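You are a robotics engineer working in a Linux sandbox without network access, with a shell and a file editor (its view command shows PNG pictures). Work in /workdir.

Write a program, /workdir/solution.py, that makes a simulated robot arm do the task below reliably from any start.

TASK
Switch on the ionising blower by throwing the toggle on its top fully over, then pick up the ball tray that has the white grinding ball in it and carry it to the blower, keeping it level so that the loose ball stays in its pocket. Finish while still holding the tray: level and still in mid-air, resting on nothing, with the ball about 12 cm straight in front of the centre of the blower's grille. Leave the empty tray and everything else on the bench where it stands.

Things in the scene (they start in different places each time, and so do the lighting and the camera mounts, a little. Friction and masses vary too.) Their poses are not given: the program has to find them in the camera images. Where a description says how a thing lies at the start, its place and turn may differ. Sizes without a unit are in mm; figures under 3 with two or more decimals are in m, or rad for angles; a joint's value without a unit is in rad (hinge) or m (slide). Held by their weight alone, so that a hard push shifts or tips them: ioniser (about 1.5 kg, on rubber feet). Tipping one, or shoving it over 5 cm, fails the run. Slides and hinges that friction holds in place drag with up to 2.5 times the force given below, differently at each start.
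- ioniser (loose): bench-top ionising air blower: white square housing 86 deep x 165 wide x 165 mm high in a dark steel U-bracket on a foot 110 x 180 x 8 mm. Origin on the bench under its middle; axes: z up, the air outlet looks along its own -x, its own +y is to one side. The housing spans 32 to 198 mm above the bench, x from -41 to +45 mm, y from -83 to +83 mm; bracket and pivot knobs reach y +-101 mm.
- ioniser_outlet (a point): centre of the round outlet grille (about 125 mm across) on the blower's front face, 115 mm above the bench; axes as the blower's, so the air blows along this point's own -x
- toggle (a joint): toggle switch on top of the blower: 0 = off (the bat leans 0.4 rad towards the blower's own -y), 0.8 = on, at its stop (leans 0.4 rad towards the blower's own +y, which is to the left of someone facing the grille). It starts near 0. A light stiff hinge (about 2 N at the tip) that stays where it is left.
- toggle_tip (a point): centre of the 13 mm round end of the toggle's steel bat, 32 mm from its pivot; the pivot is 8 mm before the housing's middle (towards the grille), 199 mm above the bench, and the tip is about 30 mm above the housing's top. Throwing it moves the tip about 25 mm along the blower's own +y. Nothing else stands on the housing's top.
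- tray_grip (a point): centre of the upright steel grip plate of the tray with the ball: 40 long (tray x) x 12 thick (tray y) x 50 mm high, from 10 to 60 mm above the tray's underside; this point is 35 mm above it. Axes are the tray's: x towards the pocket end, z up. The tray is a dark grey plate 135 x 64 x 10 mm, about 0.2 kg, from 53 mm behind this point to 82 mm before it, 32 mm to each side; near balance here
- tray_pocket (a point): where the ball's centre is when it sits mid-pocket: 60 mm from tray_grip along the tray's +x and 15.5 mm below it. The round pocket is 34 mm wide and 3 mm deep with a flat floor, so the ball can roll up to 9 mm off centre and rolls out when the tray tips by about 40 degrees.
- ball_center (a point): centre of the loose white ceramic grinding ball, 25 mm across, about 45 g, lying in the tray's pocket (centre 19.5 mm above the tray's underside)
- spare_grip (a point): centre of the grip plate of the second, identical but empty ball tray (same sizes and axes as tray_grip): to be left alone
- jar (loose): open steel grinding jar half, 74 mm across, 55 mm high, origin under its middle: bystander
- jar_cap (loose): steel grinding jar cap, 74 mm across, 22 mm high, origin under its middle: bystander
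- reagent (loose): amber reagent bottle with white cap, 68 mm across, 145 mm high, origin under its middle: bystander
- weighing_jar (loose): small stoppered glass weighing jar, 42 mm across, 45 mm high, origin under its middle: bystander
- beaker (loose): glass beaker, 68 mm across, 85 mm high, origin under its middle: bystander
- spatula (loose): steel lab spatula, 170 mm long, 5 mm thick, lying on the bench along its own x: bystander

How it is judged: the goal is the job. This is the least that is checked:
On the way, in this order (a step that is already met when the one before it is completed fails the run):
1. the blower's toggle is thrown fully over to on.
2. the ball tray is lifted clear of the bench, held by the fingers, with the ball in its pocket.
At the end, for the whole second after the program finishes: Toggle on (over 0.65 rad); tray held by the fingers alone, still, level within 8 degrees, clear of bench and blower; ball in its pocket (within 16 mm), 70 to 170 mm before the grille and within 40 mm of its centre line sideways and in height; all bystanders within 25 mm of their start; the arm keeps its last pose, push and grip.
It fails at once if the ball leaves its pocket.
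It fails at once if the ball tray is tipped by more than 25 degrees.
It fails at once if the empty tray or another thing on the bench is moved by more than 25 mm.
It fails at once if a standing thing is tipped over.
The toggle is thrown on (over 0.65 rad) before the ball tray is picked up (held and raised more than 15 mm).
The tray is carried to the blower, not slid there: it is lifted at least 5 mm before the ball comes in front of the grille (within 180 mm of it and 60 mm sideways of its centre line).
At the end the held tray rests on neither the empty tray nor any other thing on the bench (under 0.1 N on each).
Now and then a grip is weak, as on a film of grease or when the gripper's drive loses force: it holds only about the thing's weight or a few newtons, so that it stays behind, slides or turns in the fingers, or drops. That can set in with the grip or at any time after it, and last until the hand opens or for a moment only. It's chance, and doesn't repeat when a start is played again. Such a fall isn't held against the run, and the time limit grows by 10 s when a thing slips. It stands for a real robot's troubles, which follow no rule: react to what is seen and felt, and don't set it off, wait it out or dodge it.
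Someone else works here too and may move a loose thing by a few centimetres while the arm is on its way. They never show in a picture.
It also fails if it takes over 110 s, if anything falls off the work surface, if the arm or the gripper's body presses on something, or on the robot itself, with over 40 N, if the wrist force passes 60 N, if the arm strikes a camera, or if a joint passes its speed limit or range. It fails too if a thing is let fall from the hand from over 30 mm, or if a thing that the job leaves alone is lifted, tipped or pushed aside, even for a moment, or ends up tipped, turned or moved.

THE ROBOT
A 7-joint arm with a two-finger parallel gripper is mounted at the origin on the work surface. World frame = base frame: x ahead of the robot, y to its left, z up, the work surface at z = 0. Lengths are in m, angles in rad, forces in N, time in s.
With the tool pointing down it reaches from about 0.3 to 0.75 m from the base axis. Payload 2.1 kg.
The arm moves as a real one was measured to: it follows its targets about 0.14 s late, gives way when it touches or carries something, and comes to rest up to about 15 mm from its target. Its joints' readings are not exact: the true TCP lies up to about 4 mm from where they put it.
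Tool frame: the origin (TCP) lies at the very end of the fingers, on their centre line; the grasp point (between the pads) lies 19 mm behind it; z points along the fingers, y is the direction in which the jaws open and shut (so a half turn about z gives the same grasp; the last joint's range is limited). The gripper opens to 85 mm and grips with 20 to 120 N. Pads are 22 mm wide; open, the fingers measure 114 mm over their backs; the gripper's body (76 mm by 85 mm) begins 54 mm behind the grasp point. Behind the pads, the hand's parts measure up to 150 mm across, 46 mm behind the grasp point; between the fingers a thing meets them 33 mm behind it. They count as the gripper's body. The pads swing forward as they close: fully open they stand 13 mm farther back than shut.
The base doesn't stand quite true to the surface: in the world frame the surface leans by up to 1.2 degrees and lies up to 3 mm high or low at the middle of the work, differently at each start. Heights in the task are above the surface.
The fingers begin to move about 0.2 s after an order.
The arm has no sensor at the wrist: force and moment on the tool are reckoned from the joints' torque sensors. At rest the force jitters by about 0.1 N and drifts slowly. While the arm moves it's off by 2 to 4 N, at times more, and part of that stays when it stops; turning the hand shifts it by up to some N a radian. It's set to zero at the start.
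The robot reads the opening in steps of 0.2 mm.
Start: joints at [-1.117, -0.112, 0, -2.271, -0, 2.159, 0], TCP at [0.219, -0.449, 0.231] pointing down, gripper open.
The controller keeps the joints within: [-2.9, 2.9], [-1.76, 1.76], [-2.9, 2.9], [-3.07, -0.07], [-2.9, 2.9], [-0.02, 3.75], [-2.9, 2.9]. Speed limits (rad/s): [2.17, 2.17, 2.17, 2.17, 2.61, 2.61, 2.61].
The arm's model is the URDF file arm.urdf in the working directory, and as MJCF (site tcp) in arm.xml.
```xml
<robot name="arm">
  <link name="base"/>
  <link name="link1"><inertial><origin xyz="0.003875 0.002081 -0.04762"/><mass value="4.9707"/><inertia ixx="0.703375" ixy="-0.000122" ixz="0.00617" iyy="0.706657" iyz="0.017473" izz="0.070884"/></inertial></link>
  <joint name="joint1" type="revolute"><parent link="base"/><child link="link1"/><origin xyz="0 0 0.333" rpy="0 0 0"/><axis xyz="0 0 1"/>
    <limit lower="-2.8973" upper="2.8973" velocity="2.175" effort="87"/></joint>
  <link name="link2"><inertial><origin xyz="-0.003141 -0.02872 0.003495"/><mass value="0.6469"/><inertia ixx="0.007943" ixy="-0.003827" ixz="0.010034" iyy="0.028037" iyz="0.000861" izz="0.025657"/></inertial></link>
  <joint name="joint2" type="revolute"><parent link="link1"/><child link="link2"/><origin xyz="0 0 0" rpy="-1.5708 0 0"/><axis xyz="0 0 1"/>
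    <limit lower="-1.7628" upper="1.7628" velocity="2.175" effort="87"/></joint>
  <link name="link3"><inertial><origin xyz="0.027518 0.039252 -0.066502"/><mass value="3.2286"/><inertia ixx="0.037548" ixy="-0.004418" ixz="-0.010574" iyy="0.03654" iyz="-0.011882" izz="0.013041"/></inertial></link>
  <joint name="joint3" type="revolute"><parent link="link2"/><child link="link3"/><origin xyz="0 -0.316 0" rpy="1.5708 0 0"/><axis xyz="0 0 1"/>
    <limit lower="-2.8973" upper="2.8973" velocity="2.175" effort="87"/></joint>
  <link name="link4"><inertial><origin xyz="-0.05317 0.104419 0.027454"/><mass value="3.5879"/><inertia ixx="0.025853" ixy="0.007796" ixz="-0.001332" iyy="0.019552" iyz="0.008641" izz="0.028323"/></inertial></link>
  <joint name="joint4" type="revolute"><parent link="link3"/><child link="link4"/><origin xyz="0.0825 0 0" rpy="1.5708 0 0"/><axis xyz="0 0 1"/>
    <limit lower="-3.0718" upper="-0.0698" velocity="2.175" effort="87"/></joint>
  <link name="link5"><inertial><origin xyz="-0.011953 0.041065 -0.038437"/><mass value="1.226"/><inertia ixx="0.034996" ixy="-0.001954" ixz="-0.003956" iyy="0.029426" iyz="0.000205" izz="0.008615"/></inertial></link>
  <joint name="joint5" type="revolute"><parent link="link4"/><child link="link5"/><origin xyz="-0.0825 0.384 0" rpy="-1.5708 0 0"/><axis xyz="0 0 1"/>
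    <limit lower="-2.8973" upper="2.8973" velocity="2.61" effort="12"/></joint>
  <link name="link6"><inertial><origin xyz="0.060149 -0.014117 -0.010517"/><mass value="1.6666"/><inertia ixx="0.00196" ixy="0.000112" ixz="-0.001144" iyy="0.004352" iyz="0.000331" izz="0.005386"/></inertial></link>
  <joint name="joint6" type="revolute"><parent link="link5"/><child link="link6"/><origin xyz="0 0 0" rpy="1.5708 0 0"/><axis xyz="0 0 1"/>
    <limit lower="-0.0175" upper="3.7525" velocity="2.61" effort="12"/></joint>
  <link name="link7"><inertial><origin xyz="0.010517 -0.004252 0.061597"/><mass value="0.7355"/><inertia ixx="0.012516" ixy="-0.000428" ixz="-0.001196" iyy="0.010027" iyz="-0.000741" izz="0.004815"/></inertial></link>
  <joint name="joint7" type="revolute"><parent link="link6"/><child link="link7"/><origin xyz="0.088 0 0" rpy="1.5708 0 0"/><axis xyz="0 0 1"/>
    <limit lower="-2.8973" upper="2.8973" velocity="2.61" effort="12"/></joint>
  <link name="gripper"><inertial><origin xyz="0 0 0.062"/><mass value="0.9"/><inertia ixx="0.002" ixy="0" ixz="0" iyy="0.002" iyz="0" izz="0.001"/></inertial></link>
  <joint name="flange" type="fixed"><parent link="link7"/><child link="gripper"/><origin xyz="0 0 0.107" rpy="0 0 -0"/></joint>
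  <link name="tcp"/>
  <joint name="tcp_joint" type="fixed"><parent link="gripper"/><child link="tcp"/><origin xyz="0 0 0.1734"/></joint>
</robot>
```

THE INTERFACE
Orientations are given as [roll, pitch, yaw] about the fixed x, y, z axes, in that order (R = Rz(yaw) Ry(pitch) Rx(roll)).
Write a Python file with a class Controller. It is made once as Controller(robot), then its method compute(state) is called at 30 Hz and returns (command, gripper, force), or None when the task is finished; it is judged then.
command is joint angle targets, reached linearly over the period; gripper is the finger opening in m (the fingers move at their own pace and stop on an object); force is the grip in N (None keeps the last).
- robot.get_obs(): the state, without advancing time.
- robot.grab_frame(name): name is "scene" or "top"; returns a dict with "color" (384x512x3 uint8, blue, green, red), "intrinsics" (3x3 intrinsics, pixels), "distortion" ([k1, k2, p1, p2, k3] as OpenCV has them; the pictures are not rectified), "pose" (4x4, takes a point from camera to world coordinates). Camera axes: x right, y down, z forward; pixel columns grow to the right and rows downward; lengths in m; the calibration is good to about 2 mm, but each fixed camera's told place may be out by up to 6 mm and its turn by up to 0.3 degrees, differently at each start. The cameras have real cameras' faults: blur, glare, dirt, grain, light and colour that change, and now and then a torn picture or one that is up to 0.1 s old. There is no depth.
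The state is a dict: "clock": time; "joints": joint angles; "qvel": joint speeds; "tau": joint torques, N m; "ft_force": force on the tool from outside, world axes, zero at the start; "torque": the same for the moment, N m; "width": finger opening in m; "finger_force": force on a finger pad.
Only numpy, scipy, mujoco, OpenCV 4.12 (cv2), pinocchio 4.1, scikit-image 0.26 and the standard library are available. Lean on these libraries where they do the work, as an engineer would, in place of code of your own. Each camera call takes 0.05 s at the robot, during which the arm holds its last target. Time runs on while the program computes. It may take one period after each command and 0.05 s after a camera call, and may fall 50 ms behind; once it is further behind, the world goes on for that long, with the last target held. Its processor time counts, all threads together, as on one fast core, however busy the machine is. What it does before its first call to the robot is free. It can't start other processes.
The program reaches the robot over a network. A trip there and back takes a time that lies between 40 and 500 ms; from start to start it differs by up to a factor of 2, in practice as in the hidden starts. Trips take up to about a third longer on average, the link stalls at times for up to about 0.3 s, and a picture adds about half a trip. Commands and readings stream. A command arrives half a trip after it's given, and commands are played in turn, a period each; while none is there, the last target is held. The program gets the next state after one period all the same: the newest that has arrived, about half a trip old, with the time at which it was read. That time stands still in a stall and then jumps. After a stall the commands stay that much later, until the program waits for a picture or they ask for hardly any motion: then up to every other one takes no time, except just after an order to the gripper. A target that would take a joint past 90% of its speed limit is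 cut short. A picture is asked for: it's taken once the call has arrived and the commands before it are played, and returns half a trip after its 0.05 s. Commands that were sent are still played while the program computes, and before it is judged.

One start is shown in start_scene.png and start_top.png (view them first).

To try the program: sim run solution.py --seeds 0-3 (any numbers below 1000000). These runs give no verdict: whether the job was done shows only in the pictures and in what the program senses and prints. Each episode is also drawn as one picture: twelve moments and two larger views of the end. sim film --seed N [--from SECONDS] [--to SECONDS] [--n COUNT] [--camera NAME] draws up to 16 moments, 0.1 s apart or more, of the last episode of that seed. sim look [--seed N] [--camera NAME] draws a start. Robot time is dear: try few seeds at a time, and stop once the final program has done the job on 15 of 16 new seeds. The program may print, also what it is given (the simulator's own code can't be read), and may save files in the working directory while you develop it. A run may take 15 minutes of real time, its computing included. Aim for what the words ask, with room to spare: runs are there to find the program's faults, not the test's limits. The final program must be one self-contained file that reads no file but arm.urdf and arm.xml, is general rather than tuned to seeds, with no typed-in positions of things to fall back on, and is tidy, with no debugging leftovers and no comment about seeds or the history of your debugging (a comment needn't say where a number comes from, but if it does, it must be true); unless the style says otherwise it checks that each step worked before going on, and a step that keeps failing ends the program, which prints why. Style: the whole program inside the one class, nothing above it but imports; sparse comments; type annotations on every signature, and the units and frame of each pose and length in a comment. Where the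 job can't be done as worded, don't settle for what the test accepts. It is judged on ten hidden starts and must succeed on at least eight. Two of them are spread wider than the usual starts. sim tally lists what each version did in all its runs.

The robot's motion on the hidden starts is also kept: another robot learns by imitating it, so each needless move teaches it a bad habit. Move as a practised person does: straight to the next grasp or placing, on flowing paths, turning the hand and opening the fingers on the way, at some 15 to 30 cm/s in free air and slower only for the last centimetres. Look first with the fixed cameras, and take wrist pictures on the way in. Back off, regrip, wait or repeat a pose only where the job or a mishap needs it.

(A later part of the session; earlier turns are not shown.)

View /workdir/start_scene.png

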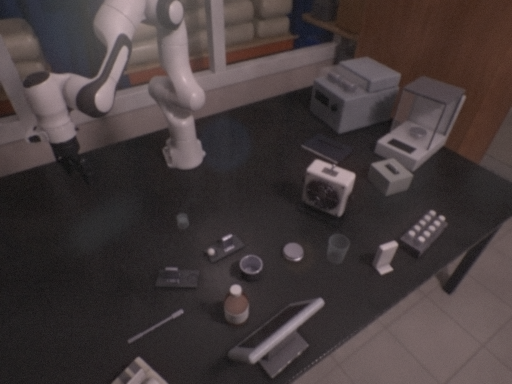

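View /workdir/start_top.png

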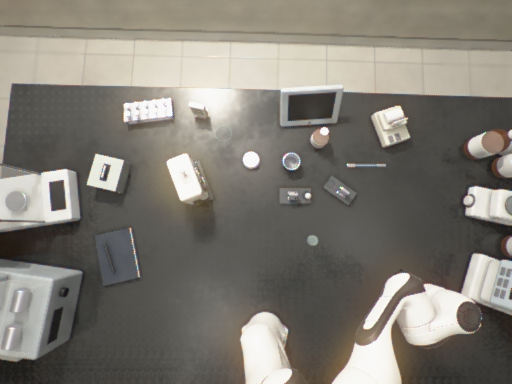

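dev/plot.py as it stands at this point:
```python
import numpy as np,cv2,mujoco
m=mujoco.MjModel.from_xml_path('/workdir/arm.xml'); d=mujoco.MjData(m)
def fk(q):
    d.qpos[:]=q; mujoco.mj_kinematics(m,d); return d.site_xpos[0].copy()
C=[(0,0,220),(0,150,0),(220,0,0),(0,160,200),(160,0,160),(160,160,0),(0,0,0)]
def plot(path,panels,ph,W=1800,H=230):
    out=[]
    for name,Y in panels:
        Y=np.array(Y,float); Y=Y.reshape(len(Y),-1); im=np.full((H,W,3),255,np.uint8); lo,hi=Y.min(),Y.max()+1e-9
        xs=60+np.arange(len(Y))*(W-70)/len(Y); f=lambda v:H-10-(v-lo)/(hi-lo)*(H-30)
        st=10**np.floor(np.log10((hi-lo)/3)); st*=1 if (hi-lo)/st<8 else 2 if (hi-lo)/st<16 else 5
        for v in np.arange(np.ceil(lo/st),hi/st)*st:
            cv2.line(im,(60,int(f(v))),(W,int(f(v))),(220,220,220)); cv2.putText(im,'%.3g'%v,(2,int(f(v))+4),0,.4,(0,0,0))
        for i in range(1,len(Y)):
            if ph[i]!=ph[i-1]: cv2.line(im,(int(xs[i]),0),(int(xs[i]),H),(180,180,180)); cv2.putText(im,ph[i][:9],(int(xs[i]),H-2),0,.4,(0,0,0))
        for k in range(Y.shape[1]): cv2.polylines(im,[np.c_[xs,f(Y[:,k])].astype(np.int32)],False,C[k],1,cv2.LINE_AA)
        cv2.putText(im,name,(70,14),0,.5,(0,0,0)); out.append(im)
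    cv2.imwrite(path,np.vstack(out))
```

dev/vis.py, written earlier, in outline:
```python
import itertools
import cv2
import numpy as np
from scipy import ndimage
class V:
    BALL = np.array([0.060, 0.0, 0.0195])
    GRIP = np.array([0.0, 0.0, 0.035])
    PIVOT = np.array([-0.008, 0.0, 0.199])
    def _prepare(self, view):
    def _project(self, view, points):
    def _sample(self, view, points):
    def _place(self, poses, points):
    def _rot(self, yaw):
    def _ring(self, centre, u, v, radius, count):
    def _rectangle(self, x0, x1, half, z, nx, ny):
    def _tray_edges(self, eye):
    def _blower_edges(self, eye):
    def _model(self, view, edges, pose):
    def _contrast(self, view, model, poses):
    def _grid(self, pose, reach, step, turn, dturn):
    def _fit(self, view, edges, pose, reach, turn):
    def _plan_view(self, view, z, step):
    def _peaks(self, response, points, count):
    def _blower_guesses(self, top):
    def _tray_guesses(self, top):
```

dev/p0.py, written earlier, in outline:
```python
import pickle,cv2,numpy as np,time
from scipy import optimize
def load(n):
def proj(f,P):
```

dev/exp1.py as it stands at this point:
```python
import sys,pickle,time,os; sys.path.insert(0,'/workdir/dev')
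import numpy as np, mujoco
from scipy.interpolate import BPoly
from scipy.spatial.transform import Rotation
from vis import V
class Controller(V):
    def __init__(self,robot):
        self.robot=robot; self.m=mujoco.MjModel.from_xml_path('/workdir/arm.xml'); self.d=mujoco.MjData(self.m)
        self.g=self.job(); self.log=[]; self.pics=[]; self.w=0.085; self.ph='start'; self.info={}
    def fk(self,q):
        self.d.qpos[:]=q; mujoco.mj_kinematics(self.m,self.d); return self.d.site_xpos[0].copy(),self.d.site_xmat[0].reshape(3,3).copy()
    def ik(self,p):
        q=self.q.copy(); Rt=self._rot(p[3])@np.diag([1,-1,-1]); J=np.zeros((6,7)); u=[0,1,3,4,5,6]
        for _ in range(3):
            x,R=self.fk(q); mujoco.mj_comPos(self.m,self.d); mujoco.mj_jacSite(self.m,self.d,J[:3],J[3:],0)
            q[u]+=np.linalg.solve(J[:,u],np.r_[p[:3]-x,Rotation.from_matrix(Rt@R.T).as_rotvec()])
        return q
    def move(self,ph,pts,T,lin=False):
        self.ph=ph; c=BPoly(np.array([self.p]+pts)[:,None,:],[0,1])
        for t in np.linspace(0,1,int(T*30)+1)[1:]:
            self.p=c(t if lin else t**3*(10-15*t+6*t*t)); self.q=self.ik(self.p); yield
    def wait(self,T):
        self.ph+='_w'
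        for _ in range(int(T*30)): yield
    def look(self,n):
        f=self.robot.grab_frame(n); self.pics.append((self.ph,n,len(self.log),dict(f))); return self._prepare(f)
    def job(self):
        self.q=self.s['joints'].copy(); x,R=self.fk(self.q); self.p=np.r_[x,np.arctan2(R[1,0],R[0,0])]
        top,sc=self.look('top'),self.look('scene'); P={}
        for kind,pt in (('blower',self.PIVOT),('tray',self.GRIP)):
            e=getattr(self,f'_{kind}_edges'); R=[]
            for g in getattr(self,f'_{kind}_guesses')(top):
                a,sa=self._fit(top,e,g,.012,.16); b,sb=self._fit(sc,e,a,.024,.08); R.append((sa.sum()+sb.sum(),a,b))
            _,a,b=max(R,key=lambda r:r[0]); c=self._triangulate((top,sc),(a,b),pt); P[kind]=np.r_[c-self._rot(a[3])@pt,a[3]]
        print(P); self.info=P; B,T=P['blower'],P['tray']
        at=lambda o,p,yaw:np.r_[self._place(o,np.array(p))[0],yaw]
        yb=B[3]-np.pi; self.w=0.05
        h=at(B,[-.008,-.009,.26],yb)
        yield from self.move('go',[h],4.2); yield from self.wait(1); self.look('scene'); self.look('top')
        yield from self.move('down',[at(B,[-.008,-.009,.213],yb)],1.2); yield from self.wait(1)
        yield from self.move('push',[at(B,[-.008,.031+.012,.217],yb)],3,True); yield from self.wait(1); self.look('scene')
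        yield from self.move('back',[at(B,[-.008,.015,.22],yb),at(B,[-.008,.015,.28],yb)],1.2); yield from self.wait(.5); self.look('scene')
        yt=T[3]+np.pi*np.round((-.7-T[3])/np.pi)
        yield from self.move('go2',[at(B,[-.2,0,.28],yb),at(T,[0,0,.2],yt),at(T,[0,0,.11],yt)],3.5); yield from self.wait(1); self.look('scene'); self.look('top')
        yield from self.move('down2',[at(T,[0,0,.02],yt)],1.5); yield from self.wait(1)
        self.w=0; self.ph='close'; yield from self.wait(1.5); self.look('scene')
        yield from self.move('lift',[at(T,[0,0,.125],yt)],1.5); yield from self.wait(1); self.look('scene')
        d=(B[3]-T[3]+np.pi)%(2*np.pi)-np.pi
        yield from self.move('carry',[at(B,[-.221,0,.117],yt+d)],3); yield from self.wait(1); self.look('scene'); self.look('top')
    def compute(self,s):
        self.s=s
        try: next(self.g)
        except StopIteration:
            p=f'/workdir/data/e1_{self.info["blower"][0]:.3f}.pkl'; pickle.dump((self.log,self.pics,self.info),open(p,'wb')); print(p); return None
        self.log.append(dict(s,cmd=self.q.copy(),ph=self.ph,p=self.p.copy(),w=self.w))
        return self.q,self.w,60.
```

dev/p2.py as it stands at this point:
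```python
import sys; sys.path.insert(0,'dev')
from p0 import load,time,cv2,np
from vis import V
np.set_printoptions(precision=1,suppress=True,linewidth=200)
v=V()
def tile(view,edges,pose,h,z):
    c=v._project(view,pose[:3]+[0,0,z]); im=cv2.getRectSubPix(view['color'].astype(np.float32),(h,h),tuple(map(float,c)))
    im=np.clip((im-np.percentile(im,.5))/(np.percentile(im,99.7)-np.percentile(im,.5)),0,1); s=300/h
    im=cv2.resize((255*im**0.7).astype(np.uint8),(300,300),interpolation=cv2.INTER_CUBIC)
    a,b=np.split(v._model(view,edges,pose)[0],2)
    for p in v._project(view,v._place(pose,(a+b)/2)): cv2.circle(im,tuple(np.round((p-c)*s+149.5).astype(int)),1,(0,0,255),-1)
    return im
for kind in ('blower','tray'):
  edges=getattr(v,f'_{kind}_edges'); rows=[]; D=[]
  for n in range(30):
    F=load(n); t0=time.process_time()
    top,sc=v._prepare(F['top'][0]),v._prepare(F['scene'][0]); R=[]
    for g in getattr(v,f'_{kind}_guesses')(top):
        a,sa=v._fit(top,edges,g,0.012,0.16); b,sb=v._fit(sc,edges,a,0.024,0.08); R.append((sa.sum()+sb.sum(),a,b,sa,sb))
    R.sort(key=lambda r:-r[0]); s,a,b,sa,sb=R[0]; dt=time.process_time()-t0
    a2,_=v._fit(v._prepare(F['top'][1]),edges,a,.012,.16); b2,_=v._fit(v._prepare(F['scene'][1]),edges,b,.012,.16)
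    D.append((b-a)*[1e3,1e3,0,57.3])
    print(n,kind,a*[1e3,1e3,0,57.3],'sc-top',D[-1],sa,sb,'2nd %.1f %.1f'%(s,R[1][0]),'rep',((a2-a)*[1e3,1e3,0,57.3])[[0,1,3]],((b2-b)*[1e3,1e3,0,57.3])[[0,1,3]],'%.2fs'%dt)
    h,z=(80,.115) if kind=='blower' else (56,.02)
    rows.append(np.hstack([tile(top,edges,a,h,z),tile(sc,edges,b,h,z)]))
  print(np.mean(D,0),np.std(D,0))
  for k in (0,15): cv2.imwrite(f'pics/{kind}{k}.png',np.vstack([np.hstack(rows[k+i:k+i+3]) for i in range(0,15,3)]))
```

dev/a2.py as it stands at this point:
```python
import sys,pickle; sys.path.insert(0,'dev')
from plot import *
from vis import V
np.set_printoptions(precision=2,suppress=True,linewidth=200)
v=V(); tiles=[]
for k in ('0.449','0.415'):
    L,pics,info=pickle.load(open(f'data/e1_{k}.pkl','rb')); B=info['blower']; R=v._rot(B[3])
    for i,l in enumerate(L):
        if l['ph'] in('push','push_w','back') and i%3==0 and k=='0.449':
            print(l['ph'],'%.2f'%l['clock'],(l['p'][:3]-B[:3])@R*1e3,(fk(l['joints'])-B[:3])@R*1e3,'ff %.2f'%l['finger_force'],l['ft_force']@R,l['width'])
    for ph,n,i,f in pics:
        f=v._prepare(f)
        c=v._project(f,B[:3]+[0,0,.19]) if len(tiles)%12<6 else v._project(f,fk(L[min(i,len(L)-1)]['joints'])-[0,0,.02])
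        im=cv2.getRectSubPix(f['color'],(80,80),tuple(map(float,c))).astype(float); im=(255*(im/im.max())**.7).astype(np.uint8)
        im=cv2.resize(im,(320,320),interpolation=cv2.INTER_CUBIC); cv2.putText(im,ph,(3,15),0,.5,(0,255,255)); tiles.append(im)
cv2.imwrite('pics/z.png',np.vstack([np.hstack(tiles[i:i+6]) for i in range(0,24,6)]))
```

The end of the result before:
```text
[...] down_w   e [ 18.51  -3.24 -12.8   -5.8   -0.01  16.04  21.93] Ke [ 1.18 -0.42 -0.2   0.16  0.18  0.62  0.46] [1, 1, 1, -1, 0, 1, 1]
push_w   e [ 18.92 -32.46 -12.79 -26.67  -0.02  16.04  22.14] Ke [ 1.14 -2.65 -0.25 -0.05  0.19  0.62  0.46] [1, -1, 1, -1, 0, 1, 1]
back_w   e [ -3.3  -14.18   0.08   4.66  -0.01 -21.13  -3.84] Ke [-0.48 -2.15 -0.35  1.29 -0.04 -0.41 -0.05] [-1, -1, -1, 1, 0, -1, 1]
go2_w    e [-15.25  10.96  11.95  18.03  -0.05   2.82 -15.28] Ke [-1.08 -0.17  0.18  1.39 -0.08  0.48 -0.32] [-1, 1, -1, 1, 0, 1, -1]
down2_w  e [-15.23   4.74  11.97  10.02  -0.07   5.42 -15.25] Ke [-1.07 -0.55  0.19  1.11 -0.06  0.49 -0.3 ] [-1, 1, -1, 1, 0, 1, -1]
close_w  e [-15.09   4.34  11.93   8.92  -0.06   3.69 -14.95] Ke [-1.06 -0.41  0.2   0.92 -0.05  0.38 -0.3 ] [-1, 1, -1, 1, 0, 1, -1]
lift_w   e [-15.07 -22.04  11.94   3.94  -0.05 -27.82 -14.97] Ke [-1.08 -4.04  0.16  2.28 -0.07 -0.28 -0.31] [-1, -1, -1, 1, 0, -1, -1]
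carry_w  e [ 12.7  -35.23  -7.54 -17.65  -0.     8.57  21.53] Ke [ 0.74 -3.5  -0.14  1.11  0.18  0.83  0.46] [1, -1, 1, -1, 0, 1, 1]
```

```bash
cd /workdir; cat > dev/exp2.py <<'E'
import sys,pickle,time,os; sys.path.insert(0,'/workdir/dev')
import numpy as np, mujoco
from scipy.interpolate import BPoly
from scipy.spatial.transform import Rotation
import exp1
class Controller(exp1.Controller):
    FC=np.array([1.05,.95,.3,.65,.3,.45,.38]); BI=np.array([.05,-1.15,0,.8,0,.07,.07])
    def ik(self,p):
        q=self.q.copy(); Rt=Rotation.from_euler('xz',[np.pi+p[4],p[3]]).as_matrix(); J=np.zeros((6,7))
        for _ in range(2):
            x,R=self.fk(q); mujoco.mj_comPos(self.m,self.d); mujoco.mj_jacSite(self.m,self.d,J[:3],J[3:],0)
            pull=-0.05*q*[0,0,1,0,1,0,0]
            q+=pull+np.linalg.pinv(J)@(np.r_[p[:3]-x,Rotation.from_matrix(Rt@R.T).as_rotvec()]-J@pull)
        return q
    def job(self):
        self.q=self.s['joints'].copy(); x,R=self.fk(self.q); self.p=np.r_[x,np.arctan2(R[1,0],R[0,0]),0]
        self.ql=self.q.copy(); self.dir=np.zeros(7); self.off=np.zeros(7)
        top,sc=self.look('top'),self.look('scene'); P={}
        for kind,pt in (('blower',self.PIVOT),('tray',self.GRIP)):
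            e=getattr(self,f'_{kind}_edges'); R=[]
            for g in getattr(self,f'_{kind}_guesses')(top):
                a,sa=self._fit(top,e,g,.012,.16); b,sb=self._fit(sc,e,a,.024,.08); R.append((sa.sum()+sb.sum(),a,b))
            _,a,b=max(R,key=lambda r:r[0]); c=self._triangulate((top,sc),(a,b),pt); P[kind]=np.r_[c-self._rot(a[3])@pt,a[3]]
        print(P); self.info=P; B,T=P['blower'],P['tray']
        at=lambda o,p,yaw,t=0:np.r_[self._place(o,np.array(p))[0],yaw,t]
        yb=B[3]; self.w=0.006; t=-.35
        yield from self.move('go',[at(B,[-.008,-.06,.255],yb,t)],4.8); yield from self.wait(.8); self.look('scene'); self.look('top')
        yield from self.move('down',[at(B,[-.008,-.05,.220],yb,t)],1.); yield from self.wait(.7)
        yield from self.move('push',[at(B,[-.008,.004,.220],yb,t)],3,True); yield from self.wait(.8); self.look('scene')
        yield from self.move('back',[at(B,[-.008,-.04,.22],yb,t),at(B,[-.008,-.04,.28],yb,t)],1.2); yield from self.wait(.8); self.look('scene')
    def compute(self,s):
        r=super().compute(s)
        if r is None: return None
        self.dir=np.clip(self.dir+(self.q-self.ql)/.002,-1,1); self.ql=self.q.copy()
        J=np.zeros((6,7)); self.fk(self.q); mujoco.mj_comPos(self.m,self.d); mujoco.mj_jacBody(self.m,self.d,J[:3],J[3:],self.m.nbody-1)
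        K=J.T@np.diag([400,400,400,15,15,15])@J+np.diag([40,30,50,25,35,25,10])
        self.off+=.35*(np.linalg.solve(K,self.FC*self.dir+self.BI)-self.off)
        self.log[-1]['ref']=self.q.copy(); self.log[-1]['cmd']=self.q+self.off
        return self.q+self.off,r[1],r[2]
E
sed -i 's/e1_{self/e{len(self.p)-3}_{self/' dev/exp1.py
sim run dev/exp2.py --seeds 4-5; cat > dev/a2.py <<'E'
import sys,pickle,glob; sys.path.insert(0,'dev')
from plot import *
from vis import V
np.set_printoptions(precision=1,suppress=True,linewidth=200)
v=V(); tiles=[]
for k in glob.glob('data/e2_*'):
    L,pics,info=pickle.load(open(k,'rb')); B=info['blower']; R=v._rot(B[3]); print(k)
    for i,l in enumerate(L):
        if (l['ph'] in('push','push_w') and i%3==0) or (l['ph'].endswith('_w') and (i+1==len(L) or L[i+1]['ph']!=l['ph'])):
            print(l['ph'],'%.2f'%l['clock'],(l['p'][:3]-B[:3])@R*1e3,(fk(l['joints'])-B[:3])@R*1e3,'ff %.2f'%l['finger_force'],l['ft_force']@R,(l['ref']-l['joints'])*1e3)
    print(L[-1]['joints'])
    for ph,n,i,f in pics:
        f=v._prepare(f)
        c=v._project(f,B[:3]+[0,0,.24])
        im=cv2.getRectSubPix(f['color'],(80,80),tuple(map(float,c))).astype(float); im=(255*(im/im.max())**.7).astype(np.uint8)
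        im=cv2.resize(im,(320,320),interpolation=cv2.INTER_CUBIC); cv2.putText(im,ph,(3,15),0,.5,(0,255,255)); tiles.append(im)
cv2.imwrite('pics/z.png',np.vstack([np.hstack(tiles[i:i+6]) for i in range(0,len(tiles),6)]))
E
python dev/a2.py
```

View /workdir/pics/z.png

```text
seed 4: ran (17.87 s, 0.12 s of it while the program computed)
  peaks (forces smoothed over 0.04 s; joint_speed as a share of its limit): {'wrist_N': 5.69, 'joint_speed': 0.38}
  printed:
    {'blower': array([0.44851276, 0.39769848, 0.00284352, 1.46079633]), 'tray': array([ 5.35231339e-01, -2.54475598e-01,  2.16873857e-03, -3.07159265e+00])}
    /workdir/data/e2_0.449.pkl
seed 5: ran (17.56 s, 0.09 s of it while the program computed)
  peaks (forces smoothed over 0.04 s; joint_speed as a share of its limit): {'wrist_N': 5.66, 'joint_speed': 0.32}
  printed:
    {'blower': array([5.82925447e-01, 3.57002890e-01, 1.19652459e-03, 1.57079633e+00]), 'tray': array([ 5.43374001e-01, -1.04813020e-01, -5.68389047e-04,  2.28840735e+00])}
    /workdir/data/e2_0.583.pkl
seed 4 drawn, picture: /workdir/pics/film_34_4.png
seed 5 drawn, picture: /workdir/pics/film_34_5.png
2 run
data/e2_0.449.pkl
go_w 6.57 [ -8. -60. 255.] [ -8.6 -58.4 255. ] ff 0.00 [ 2.9 -6.7  1.4] [ 3.2  3.9 -3.   4.1 -6.6  0.   2.2]
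down_w 9.38 [ -8. -50. 220.] [ -7.  -48.8 219.4] ff 0.00 [ 3.6 -6.8  2.3] [  3.5  -1.7  -3.4  -2.6 -16.1   2.1   7.9]
push 9.43 [ -8.  -49.4 220. ] [ -7.  -48.8 219.4] ff 0.00 [ 3.6 -6.8  2.3] [  5.   -2.8  -4.1  -4.  -16.3   2.    8.8]
push 9.53 [ -8.  -47.6 220. ] [ -7.  -48.9 219.4] ff 0.00 [ 3.5 -6.8  2.3] [  9.5  -6.1  -6.2  -8.2 -17.1   2.1  11.8]
push 9.61 [ -8.  -45.8 220. ] [ -7.  -48.9 219.4] ff 0.00 [ 3.5 -6.8  2.2] [ 13.5  -9.3  -7.8 -12.3 -17.9   2.2  14.8]
push 9.76 [ -8. -44. 220.] [ -7.  -48.9 219.4] ff 0.00 [ 3.5 -6.9  2.2] [ 17.  -12.6  -9.  -16.4 -18.8   2.2  17.8]
push 9.82 [ -8.  -42.2 220. ] [ -7.  -48.9 219.4] ff 0.00 [ 3.5 -6.9  2.3] [ 20.2 -15.8  -9.8 -20.5 -19.8   2.3  21. ]
push 9.93 [ -8.  -40.4 220. ] [ -6.9 -48.8 219.4] ff 0.00 [ 3.6 -6.9  2.3] [ 22.2 -19.   -9.8 -24.5 -20.8   2.3  23.8]
push 10.06 [ -8.  -38.6 220. ] [ -6.2 -47.7 219.1] ff 0.00 [ 3.7 -6.8  1.8] [ 20.6 -22.2  -7.9 -27.9 -21.5   2.2  24.2]
push 10.16 [ -8.  -36.8 220. ] [ -5.4 -46.3 218.6] ff 0.00 [ 3.5 -6.7  2. ] [ 18.7 -25.4  -6.3 -30.6 -21.7   2.2  24.1]
push 10.25 [ -8. -35. 220.] [ -4.9 -44.8 218.1] ff 0.00 [ 3.8 -6.7  1.8] [ 17.2 -27.7  -4.9 -32.5 -22.    2.1  24.2]
push 10.35 [ -8.  -33.2 220. ] [ -4.8 -43.9 218.1] ff 0.74 [ 4.  -8.3  1.1] [ 16.2 -29.3  -3.1 -34.  -20.8   1.5  24.4]
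push 10.46 [ -8.  -31.4 220. ] [ -4.9 -43.8 218.2] ff 0.87 [ 4.  -8.5  1.3] [ 16.2 -31.   -0.6 -35.7 -20.   -1.2  25.3]
push 10.55 [ -8.  -29.6 220. ] [ -4.9 -43.6 218.3] ff 1.04 [ 4.1 -8.8  1.6] [ 16.6 -33.1   1.2 -37.7 -19.2  -3.3  26.3]
push 10.63 [ -8.  -27.8 220. ] [ -4.9 -43.2 218.5] ff 1.13 [ 4.  -8.9  1.6] [ 16.9 -34.9   2.6 -40.  -18.8  -4.1  27.4]
push 10.73 [ -8. -26. 220.] [ -4.8 -42.2 219. ] ff 1.22 [ 4.  -8.9  1.6] [ 16.6 -35.3   3.8 -41.3 -18.3  -4.3  27.9]
push 10.84 [ -8.  -24.2 220. ] [ -4.8 -40.7 219.6] ff 1.28 [ 3.8 -8.9  1.8] [ 15.8 -34.6   4.9 -41.5 -17.7  -4.4  27.9]
push 10.96 [ -8.  -22.4 220. ] [ -4.8 -38.9 220.2] ff 1.34 [ 4.6 -9.2  1.9] [ 14.6 -33.2   6.2 -40.9 -17.2  -4.7  27.7]
push 11.05 [ -8.  -20.6 220. ] [ -4.8 -37.4 220.7] ff 1.38 [ 4.4 -9.4  2.3] [ 13.7 -32.7   7.5 -41.1 -17.1  -4.9  28.1]
push 11.15 [ -8.  -18.8 220. ] [ -4.7 -35.7 221.2] ff 1.41 [ 4.4 -9.2  2.4] [ 12.6 -32.    8.9 -41.1 -17.   -5.1  28.3]
push 11.23 [ -8. -17. 220.] [ -4.7 -34.4 221.5] ff 1.42 [ 4.5 -9.   2.6] [ 11.8 -32.1  10.4 -41.6 -17.1  -5.3  29. ]
push 11.34 [ -8.  -15.2 220. ] [ -4.7 -32.6 221.8] ff 1.44 [ 4.6 -9.   2.9] [ 10.5 -31.3  11.9 -41.3 -16.9  -5.6  28.9]
push 11.44 [ -8.  -13.4 220. ] [ -4.7 -31.  222. ] ff 1.44 [ 5.  -8.8  2.9] [  9.2 -31.   13.4 -41.2 -16.9  -5.9  29.1]
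push 11.53 [ -8.  -11.6 220. ] [ -4.7 -29.5 222.2] ff 1.43 [ 4.8 -8.9  2.6] [  8.3 -31.3  14.9 -41.7 -17.   -6.1  29.8]
push 11.66 [ -8.   -9.8 220. ] [ -4.7 -27.3 222.3] ff 1.41 [ 5.2 -9.4  2.2] [  6.2 -30.   16.5 -40.3 -16.7  -6.4  28.8]
push 11.75 [ -8.  -8. 220.] [ -4.7 -25.6 222.3] ff 1.39 [ 4.9 -9.9  2.4] [  5.  -30.2  18.1 -40.5 -16.8  -6.8  29.2]
push 11.85 [ -8.   -6.2 220. ] [ -4.7 -23.9 222.3] ff 1.38 [  4.9 -10.    2.4] [  3.8 -30.3  19.5 -40.3 -16.8  -7.1  29.2]
push 11.94 [ -8.   -4.4 220. ] [ -4.6 -22.2 222.1] ff 1.36 [  4.9 -10.1   2.3] [  3.4 -30.7  20.2 -40.3 -16.9  -7.4  29.4]
push 12.06 [ -8.   -2.6 220. ] [ -4.6 -20.  221.8] ff 1.34 [  4.9 -10.2   1.7] [  3.  -30.5  20.2 -39.3 -16.6  -7.8  28.7]
push 12.16 [ -8.   -0.8 220. ] [ -4.9 -19.3 221.8] ff 2.17 [  6.3 -12.6   0.6] [  3.5 -31.7  21.1 -40.5 -14.   -8.1  28.2]
push 12.26 [ -8.   1. 220.] [ -4.9 -19.2 221.9] ff 2.37 [  6.2 -12.9   1. ] [  4.4 -34.5  22.3 -43.8 -13.   -8.5  28.7]
push 12.30 [ -8.    2.8 220. ] [ -4.8 -19.1 221.9] ff 2.46 [  5.8 -13.1   1.1] [  5.4 -37.4  23.7 -47.1 -13.1  -8.9  30.9]
push_w 12.43 [ -8.   4. 220.] [ -4.8 -18.4 222.1] ff 2.54 [  6.  -13.1   1.4] [  5.9 -37.6  23.5 -47.6 -11.4  -9.1  29.8]
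push_w 12.53 [ -8.   4. 220.] [ -4.7 -17.2 222.5] ff 2.60 [  5.8 -13.3   1.5] [  5.6 -34.7  22.  -44.9 -10.   -9.1  27. ]
push_w 12.56 [ -8.   4. 220.] [ -4.7 -16.7 222.7] ff 2.61 [  5.7 -13.1   1.5] [  5.4 -33.5  21.5 -43.7  -9.5  -9.1  26. ]
push_w 12.66 [ -8.   4. 220.] [ -4.7 -15.2 223.2] ff 2.64 [  5.8 -12.9   2. ] [  4.7 -29.8  20.  -40.2  -8.4  -9.1  23.3]
push_w 12.78 [ -8.   4. 220.] [ -4.7 -13.2 223.8] ff 2.72 [  5.1 -12.9   2.5] [  3.8 -25.2  18.2 -35.8  -6.9  -9.1  19.7]
push_w 12.95 [ -8.   4. 220.] [ -4.6 -10.7 224.5] ff 2.74 [  5.  -12.3   2.7] [  2.6 -19.2  15.8 -30.   -5.1  -9.1  15. ]
push_w 13.05 [ -8.   4. 220.] [ -4.7  -9.7 224.8] ff 2.69 [  5.2 -12.1   2.6] [  2.1 -16.6  15.1 -27.6  -4.9  -9.1  13.8]
push_w 13.11 [ -8.   4. 220.] [ -4.7  -9.4 225. ] ff 2.69 [  5.3 -12.3   2.5] [  1.9 -15.8  14.8 -26.8  -4.9  -9.1  13.5]
push_w 13.18 [ -8.   4. 220.] [ -4.7  -9.2 225. ] ff 2.70 [  5.4 -12.3   2.7] [  1.8 -15.4  14.8 -26.4  -4.9  -9.1  13.3]
back_w 15.77 [ -8. -40. 280.] [-10.3 -44.7 281.3] ff 0.00 [ 3.8 -6.6  1.6] [ 0.4 -1.4  3.8 -2.2 17.2 -1.4 -4.3]
[ 0.8  0.  -0.  -2.  -0.4  2.3 -0.5]
data/e2_0.583.pkl
go_w 6.60 [ -8. -60. 255.] [-10.2 -60.5 255.1] ff 0.00 [-6.4  0.7 -0.5] [ 4.6  2.4 -5.2  4.  18.4 -0.8 -8.3]
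down_w 9.28 [ -8. -50. 220.] [ -8.7 -51.9 219.4] ff 0.00 [-6.2  0.8  0.4] [ 5.3 -4.4 -5.5 -4.8 14.5  1.  -5.4]
push 9.28 [ -8.  -49.4 220. ] [ -8.7 -51.9 219.4] ff 0.00 [-6.2  0.8  0.4] [ 6.5 -5.9 -6.3 -7.  14.4  1.7 -4.8]
push 9.51 [ -8.  -47.6 220. ] [ -8.8 -52.  219.5] ff 0.00 [-6.3  0.8  0.5] [  9.9 -10.3  -8.1 -13.7  13.8   3.3  -2.7]
push 9.61 [ -8.  -45.8 220. ] [ -8.8 -52.  219.5] ff 0.00 [-6.3  0.8  0.6] [ 13.  -14.8  -9.9 -20.4  13.    5.1  -0.5]
push 9.70 [ -8. -44. 220.] [ -8.8 -52.  219.5] ff 0.00 [-6.3  0.8  0.5] [ 15.9 -19.2 -11.3 -27.   11.9   6.9   1.9]
push 9.80 [ -8.  -42.2 220. ] [ -8.7 -52.  219.5] ff 0.00 [-6.3  0.7  0.5] [ 18.2 -23.7 -12.3 -33.5  10.8   8.6   4.3]
push 9.91 [ -8.  -40.4 220. ] [ -8.3 -51.7 219.3] ff 0.00 [-6.4  0.7  0.5] [ 18.7 -28.1 -11.9 -39.4   9.4   9.5   5.8]
push 10.01 [ -8.  -38.6 220. ] [ -7.7 -51.  218.7] ff 0.00 [-6.6  0.4  0. ] [ 18.1 -32.4 -11.1 -44.1   8.1   9.8   6.5]
push 10.10 [ -8.  -36.8 220. ] [ -7.2 -49.9 218.2] ff 0.00 [-6.5  0.2 -0.3] [ 17.5 -35.6 -10.2 -47.5   6.5  10.    7.3]
push 10.21 [ -8. -35. 220.] [ -6.8 -48.2 218.1] ff 0.00 [-6.5  0.1 -0.3] [ 16.3 -36.4  -9.1 -48.3   4.9  10.    7.8]
push 10.30 [ -8.  -33.2 220. ] [ -6.6 -46.5 218.2] ff 0.00 [-6.7 -0.2 -0.7] [ 15.6 -36.7  -8.3 -48.9   3.3  10.3   8.8]
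push 10.40 [ -8.  -31.4 220. ] [ -6.6 -44.5 218.5] ff 0.00 [-6.7 -0.1 -0.5] [ 14.8 -36.   -7.5 -48.5   1.6  10.5   9.7]
push 10.50 [ -8.  -29.6 220. ] [ -6.5 -42.5 218.7] ff 0.64 [-5.7 -1.2 -1.4] [ 14.2 -35.3  -6.7 -47.9  -0.2  10.6  10.6]
push 10.61 [ -8.  -27.8 220. ] [ -6.6 -42.3 218.9] ff 0.83 [-5.4 -1.9 -1.5] [ 14.2 -36.7  -4.6 -48.6  -2.    5.4  12.5]
push 10.71 [ -8. -26. 220.] [ -6.5 -42.2 219. ] ff 1.33 [-5.8 -3.1 -1.5] [ 14.7 -39.4  -3.4 -51.1  -3.8   1.9  14.3]
push 10.81 [ -8.  -24.2 220. ] [ -6.5 -41.9 219.1] ff 1.49 [-5.8 -3.2 -0.9] [ 15.2 -41.8  -2.1 -53.9  -5.7  -0.5  16.1]
push 10.90 [ -8.  -22.4 220. ] [ -6.5 -41.3 219.4] ff 1.56 [-6.1 -3.2 -0.5] [ 15.5 -43.5  -1.2 -56.5  -7.6  -1.2  18. ]
push 10.99 [ -8.  -20.6 220. ] [ -6.5 -40.2 219.9] ff 1.65 [-6.1 -3.4 -0.5] [ 15.5 -44.2  -0.4 -58.3  -9.6  -1.1  19.6]
push 11.09 [ -8.  -18.8 220. ] [ -6.5 -38.6 220.5] ff 1.71 [-6.3 -3.6 -0.4] [ 15.3 -43.8   0.4 -58.9 -11.5  -0.8  21. ]
push 11.17 [ -8. -17. 220.] [ -6.5 -37.4 221. ] ff 1.72 [-6.4 -3.5 -0.6] [ 15.5 -44.4   0.9 -60.7 -13.5  -0.1  22.9]
push 11.31 [ -8.  -15.2 220. ] [ -6.5 -35.1 221.7] ff 1.81 [-6.6 -3.9 -0.4] [ 15.  -41.9   1.4 -58.7 -15.5  -0.2  23.7]
push 11.35 [ -8.  -13.4 220. ] [ -6.5 -34.4 221.9] ff 1.82 [-6.7 -4.  -0.6] [ 15.7 -44.2   1.8 -62.4 -17.5   0.7  26.1]
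push 11.45 [ -8.  -11.6 220. ] [ -6.5 -32.7 222.3] ff 1.86 [-6.6 -3.8 -0.1] [ 15.7 -43.8   2.3 -62.5 -19.5   0.8  27.5]
push 11.60 [ -8.   -9.8 220. ] [ -6.5 -30.1 222.7] ff 1.86 [-6.3 -3.6  0.1] [ 14.8 -40.9   2.8 -59.5 -20.7   0.5  27.5]
push 11.70 [ -8.  -8. 220.] [ -6.6 -28.3 223. ] ff 1.86 [-6.2 -3.3  0.5] [ 14.3 -40.4   3.4 -59.2 -21.1   0.5  27.7]
push 11.77 [ -8.   -6.2 220. ] [ -6.6 -27.  223.1] ff 1.85 [-6.8 -2.4  0.4] [ 14.3 -41.6   4.  -61.  -21.8   1.   28.8]
push 11.89 [ -8.   -4.4 220. ] [ -6.6 -24.7 223.2] ff 1.83 [-6.9 -2.2  0.3] [ 13.3 -40.1   4.6 -59.1 -21.5   0.7  28.1]
push 12.00 [ -8.   -2.6 220. ] [ -6.6 -22.7 223.1] ff 1.80 [-6.6 -2.6  0.6] [ 12.6 -39.6   5.3 -58.2 -21.5   0.6  27.9]
push 12.09 [ -8.   -0.8 220. ] [ -6.7 -21.  223. ] ff 1.78 [-6.7 -2.7  0.2] [ 12.1 -39.9   6.  -58.3 -21.8   0.5  28.2]
push 12.19 [ -8.   1. 220.] [ -6.7 -19.1 222.8] ff 1.76 [-6.6 -2.9 -0.1] [ 11.4 -40.    6.8 -57.9 -21.9   0.3  28.2]
push 12.31 [ -8.    2.8 220. ] [ -6.7 -17.  222.5] ff 2.52 [-6.9 -3.7 -0.5] [ 10.4 -39.7   7.5 -56.5 -21.7  -0.4  27.7]
push_w 12.41 [ -8.   4. 220.] [ -6.8 -16.6 222.6] ff 2.54 [-6.6 -4.3 -0.7] [ 10.7 -39.9   8.  -55.7 -19.5  -4.4  26.7]
push_w 12.51 [ -8.   4. 220.] [ -6.8 -16.3 222.8] ff 2.64 [-6.5 -4.4 -0.5] [ 10.5 -37.9   8.1 -52.1 -17.1  -8.2  24.2]
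push_w 12.61 [ -8.   4. 220.] [ -6.8 -15.6 223. ] ff 2.69 [-6.8 -4.3  0.1] [  9.8 -35.2   8.  -48.4 -14.8 -10.2  21.5]
push_w 12.71 [ -8.   4. 220.] [ -6.8 -14.3 223.4] ff 2.73 [-7.1 -4.2  0.1] [  8.5 -31.5   8.  -43.9 -12.6 -11.2  18.5]
push_w 12.80 [ -8.   4. 220.] [ -6.8 -12.9 223.8] ff 2.75 [-6.9 -3.9  0.8] [  7.2 -27.4   8.  -39.2 -10.6 -11.8  15.8]
push_w 12.87 [ -8.   4. 220.] [ -6.8 -11.9 224.2] ff 2.71 [-6.7 -4.   0.6] [  6.3 -24.5   8.  -35.9  -9.7 -12.1  14.3]
push_w 12.97 [ -8.   4. 220.] [ -6.9 -10.8 224.5] ff 2.68 [-6.6 -4.2  0.5] [  5.5 -21.3   8.  -32.4  -9.4 -12.2  13.4]
push_w 13.09 [ -8.   4. 220.] [ -6.9 -10.2 224.7] ff 2.70 [-6.5 -4.1  0.4] [  5.1 -19.6   8.  -30.4  -9.4 -12.7  13.1]
push_w 13.13 [ -8.   4. 220.] [ -6.9 -10.2 224.7] ff 2.71 [-6.7 -4.2  0.4] [  5.1 -19.5   8.  -30.2  -9.4 -12.9  13.1]
back_w 15.60 [ -8. -40. 280.] [-11.2 -43.7 280.4] ff 0.00 [-6.2  2.  -0.8] [ 0.  -3.1  3.4 -3.1 16.5 -1.9 -5.8]
[ 0.6  0.3 -0.1 -1.7 -0.2  2.3 -0.9]
```

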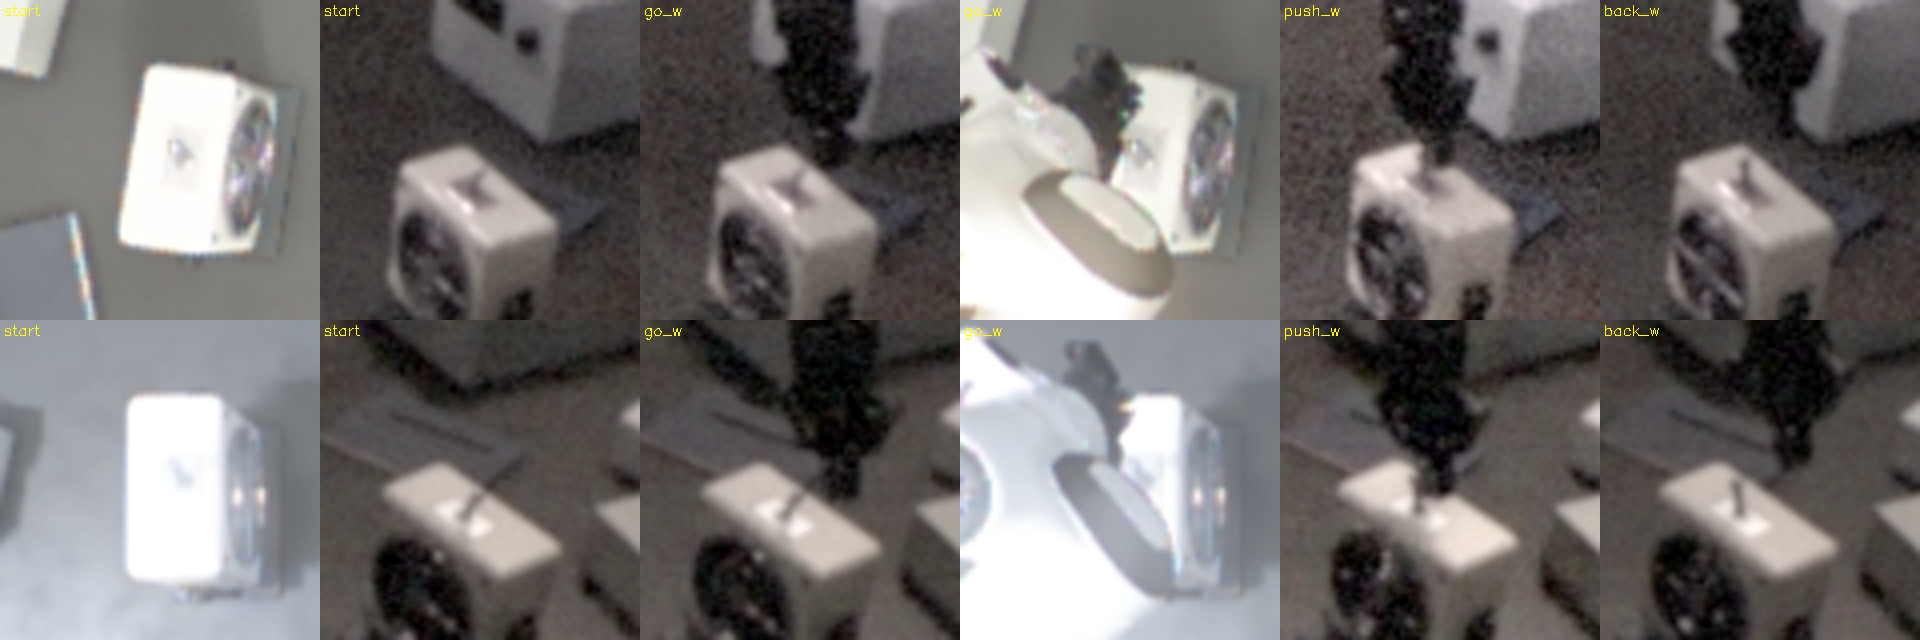

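```bash
cd /workdir; cat > dev/a4.py <<'E'
import sys,pickle,glob,itertools; sys.path.insert(0,'dev')
from plot import *
from vis import V
from p0 import load
v=V(); tiles=[]
for k in glob.glob('data/e1_*'):
    L,pics,info=pickle.load(open(k,'rb'))
    for ph,n,i,f in pics:
        if (ph,n) not in (('start','scene'),('close_w','scene'),('carry_w','scene'),('go_w','scene')): continue
        f=v._prepare(f); x=fk(L[min(i,len(L)-1)]['joints']); R=d.site_xmat[0].reshape(3,3)
        c=v._project(f,x+[0,0,.12])
        im=cv2.getRectSubPix(f['color'],(100,100),tuple(map(float,c))).astype(float); im=(255*(im/im.max())**.6).astype(np.uint8)
        im=cv2.resize(im,(450,450),interpolation=cv2.INTER_CUBIC)
        for a,b,z in itertools.product((.04,.09),(-.04,.04),(-.13,-.17)):
            p=v._project(f,x+R@[a,b,z]); cv2.circle(im,tuple(np.round((p-c)*4.5+224.5).astype(int)),2,(0,0,255) if z>-.15 else (0,255,0),-1)
        tiles.append(im)
cv2.imwrite('pics/z.png',np.vstack([np.hstack(tiles[i:i+4]) for i in range(0,len(tiles),4)]))
for n in range(30):
    F=load(n); top=v._prepare(F['top'][0]); sc=v._prepare(F['scene'][0]); R=[]
    for f in (top,sc):
        c=cv2.GaussianBlur(f['color'].astype(np.float32),(0,0),2); f['grey']=(c[...,2]-c[...,1])/(c.sum(2)+30)
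        plan,pts=v._plan_view(f,.095,.008)
        r=np.hypot(*np.mgrid[-8:9,-8:9]); R.append(cv2.blur(plan,(5,5))-cv2.medianBlur(np.uint8(np.clip(plan*500+100,0,255)),21)/500+.2)
    r=np.minimum(*R).astype(np.float32); pk=np.flatnonzero(r==cv2.dilate(r,np.ones((9,9)))); pk=pk[np.argsort(-r.flat[pk])[:2]]
    print(n,pts.reshape(-1,3)[pk[0]].round(3),r.flat[pk].round(3),[x.flat[pk[0]].round(3) for x in R])
# torn frames
for n in range(30):
    F=load(n)
    for nm in F:
        a,b=[cv2.GaussianBlur(f['color'].mean(2),(0,0),1) for f in F[nm][:2]]; e=abs(a-b*a.mean()/b.mean()); q=(e>25).mean()
        if q>.002: print('diff',n,nm,q)
E
python dev/a4.py
```

View /workdir/pics/z.png

```text
0 [ 0.772 -0.232  0.095] [0.026 0.01 ] [np.float64(0.026), np.float64(0.027)]
1 [ 0.756 -0.2    0.095] [0.023 0.007] [np.float64(0.025), np.float64(0.023)]
2 [ 0.756 -0.16   0.095] [0.035 0.016] [np.float64(0.035), np.float64(0.04)]
3 [ 0.804 -0.216  0.095] [0.028 0.02 ] [np.float64(0.029), np.float64(0.028)]
4 [ 0.74  -0.216  0.095] [0.034 0.008] [np.float64(0.034), np.float64(0.035)]
5 [ 0.788 -0.232  0.095] [0.023 0.013] [np.float64(0.023), np.float64(0.024)]
6 [ 0.74  -0.216  0.095] [0.037 0.016] [np.float64(0.037), np.float64(0.038)]
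7 [ 0.748 -0.184  0.095] [0.027 0.012] [np.float64(0.027), np.float64(0.031)]
8 [ 0.732 -0.272  0.095] [0.025 0.005] [np.float64(0.027), np.float64(0.025)]
9 [ 0.788 -0.208  0.095] [0.026 0.015] [np.float64(0.028), np.float64(0.026)]
10 [ 0.748 -0.216  0.095] [0.031 0.01 ] [np.float64(0.031), np.float64(0.032)]
11 [ 0.732 -0.224  0.095] [0.023 0.015] [np.float64(0.023), np.float64(0.029)]
12 [ 0.756 -0.16   0.095] [0.03  0.006] [np.float64(0.03), np.float64(0.03)]
13 [ 0.796 -0.152  0.095] [0.028 0.01 ] [np.float64(0.028), np.float64(0.029)]
14 [ 0.78  -0.216  0.095] [0.024 0.015] [np.float64(0.024), np.float64(0.028)]
15 [ 0.748 -0.2    0.095] [0.018 0.008] [np.float64(0.018), np.float64(0.023)]
16 [ 0.716 -0.208  0.095] [0.031 0.009] [np.float64(0.031), np.float64(0.034)]
17 [ 0.756 -0.192  0.095] [0.022 0.008] [np.float64(0.022), np.float64(0.022)]
18 [ 0.756 -0.192  0.095] [0.016 0.011] [np.float64(0.016), np.float64(0.031)]
19 [ 0.756 -0.184  0.095] [0.024 0.009] [np.float64(0.024), np.float64(0.028)]
20 [ 0.772 -0.2    0.095] [0.033 0.011] [np.float64(0.033), np.float64(0.038)]
21 [ 0.756 -0.208  0.095] [0.031 0.01 ] [np.float64(0.031), np.float64(0.035)]
22 [0.612 0.288 0.095] [0.024 0.023] [np.float64(0.024), np.float64(0.028)]
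23 [ 0.74  -0.28   0.095] [0.031 0.014] [np.float64(0.031), np.float64(0.034)]
24 [ 0.788 -0.144  0.095] [0.025 0.008] [np.float64(0.025), np.float64(0.026)]
25 [ 0.788 -0.224  0.095] [0.019 0.019] [np.float64(0.019), np.float64(0.024)]
26 [ 0.772 -0.2    0.095] [0.033 0.009] [np.float64(0.033), np.float64(0.034)]
27 [ 0.74  -0.2    0.095] [0.028 0.013] [np.float64(0.028), np.float64(0.029)]
28 [ 0.78  -0.192  0.095] [0.031 0.008] [np.float64(0.031), np.float64(0.034)]
29 [ 0.748 -0.176  0.095] [0.024 0.008] [np.float64(0.024), np.float64(0.029)]
diff 11 top 0.3354136149088542
diff 14 top 0.2930246988932292
diff 14 scene 0.0090179443359375
diff 20 top 0.2999420166015625
diff 22 top 0.3292439778645833
```

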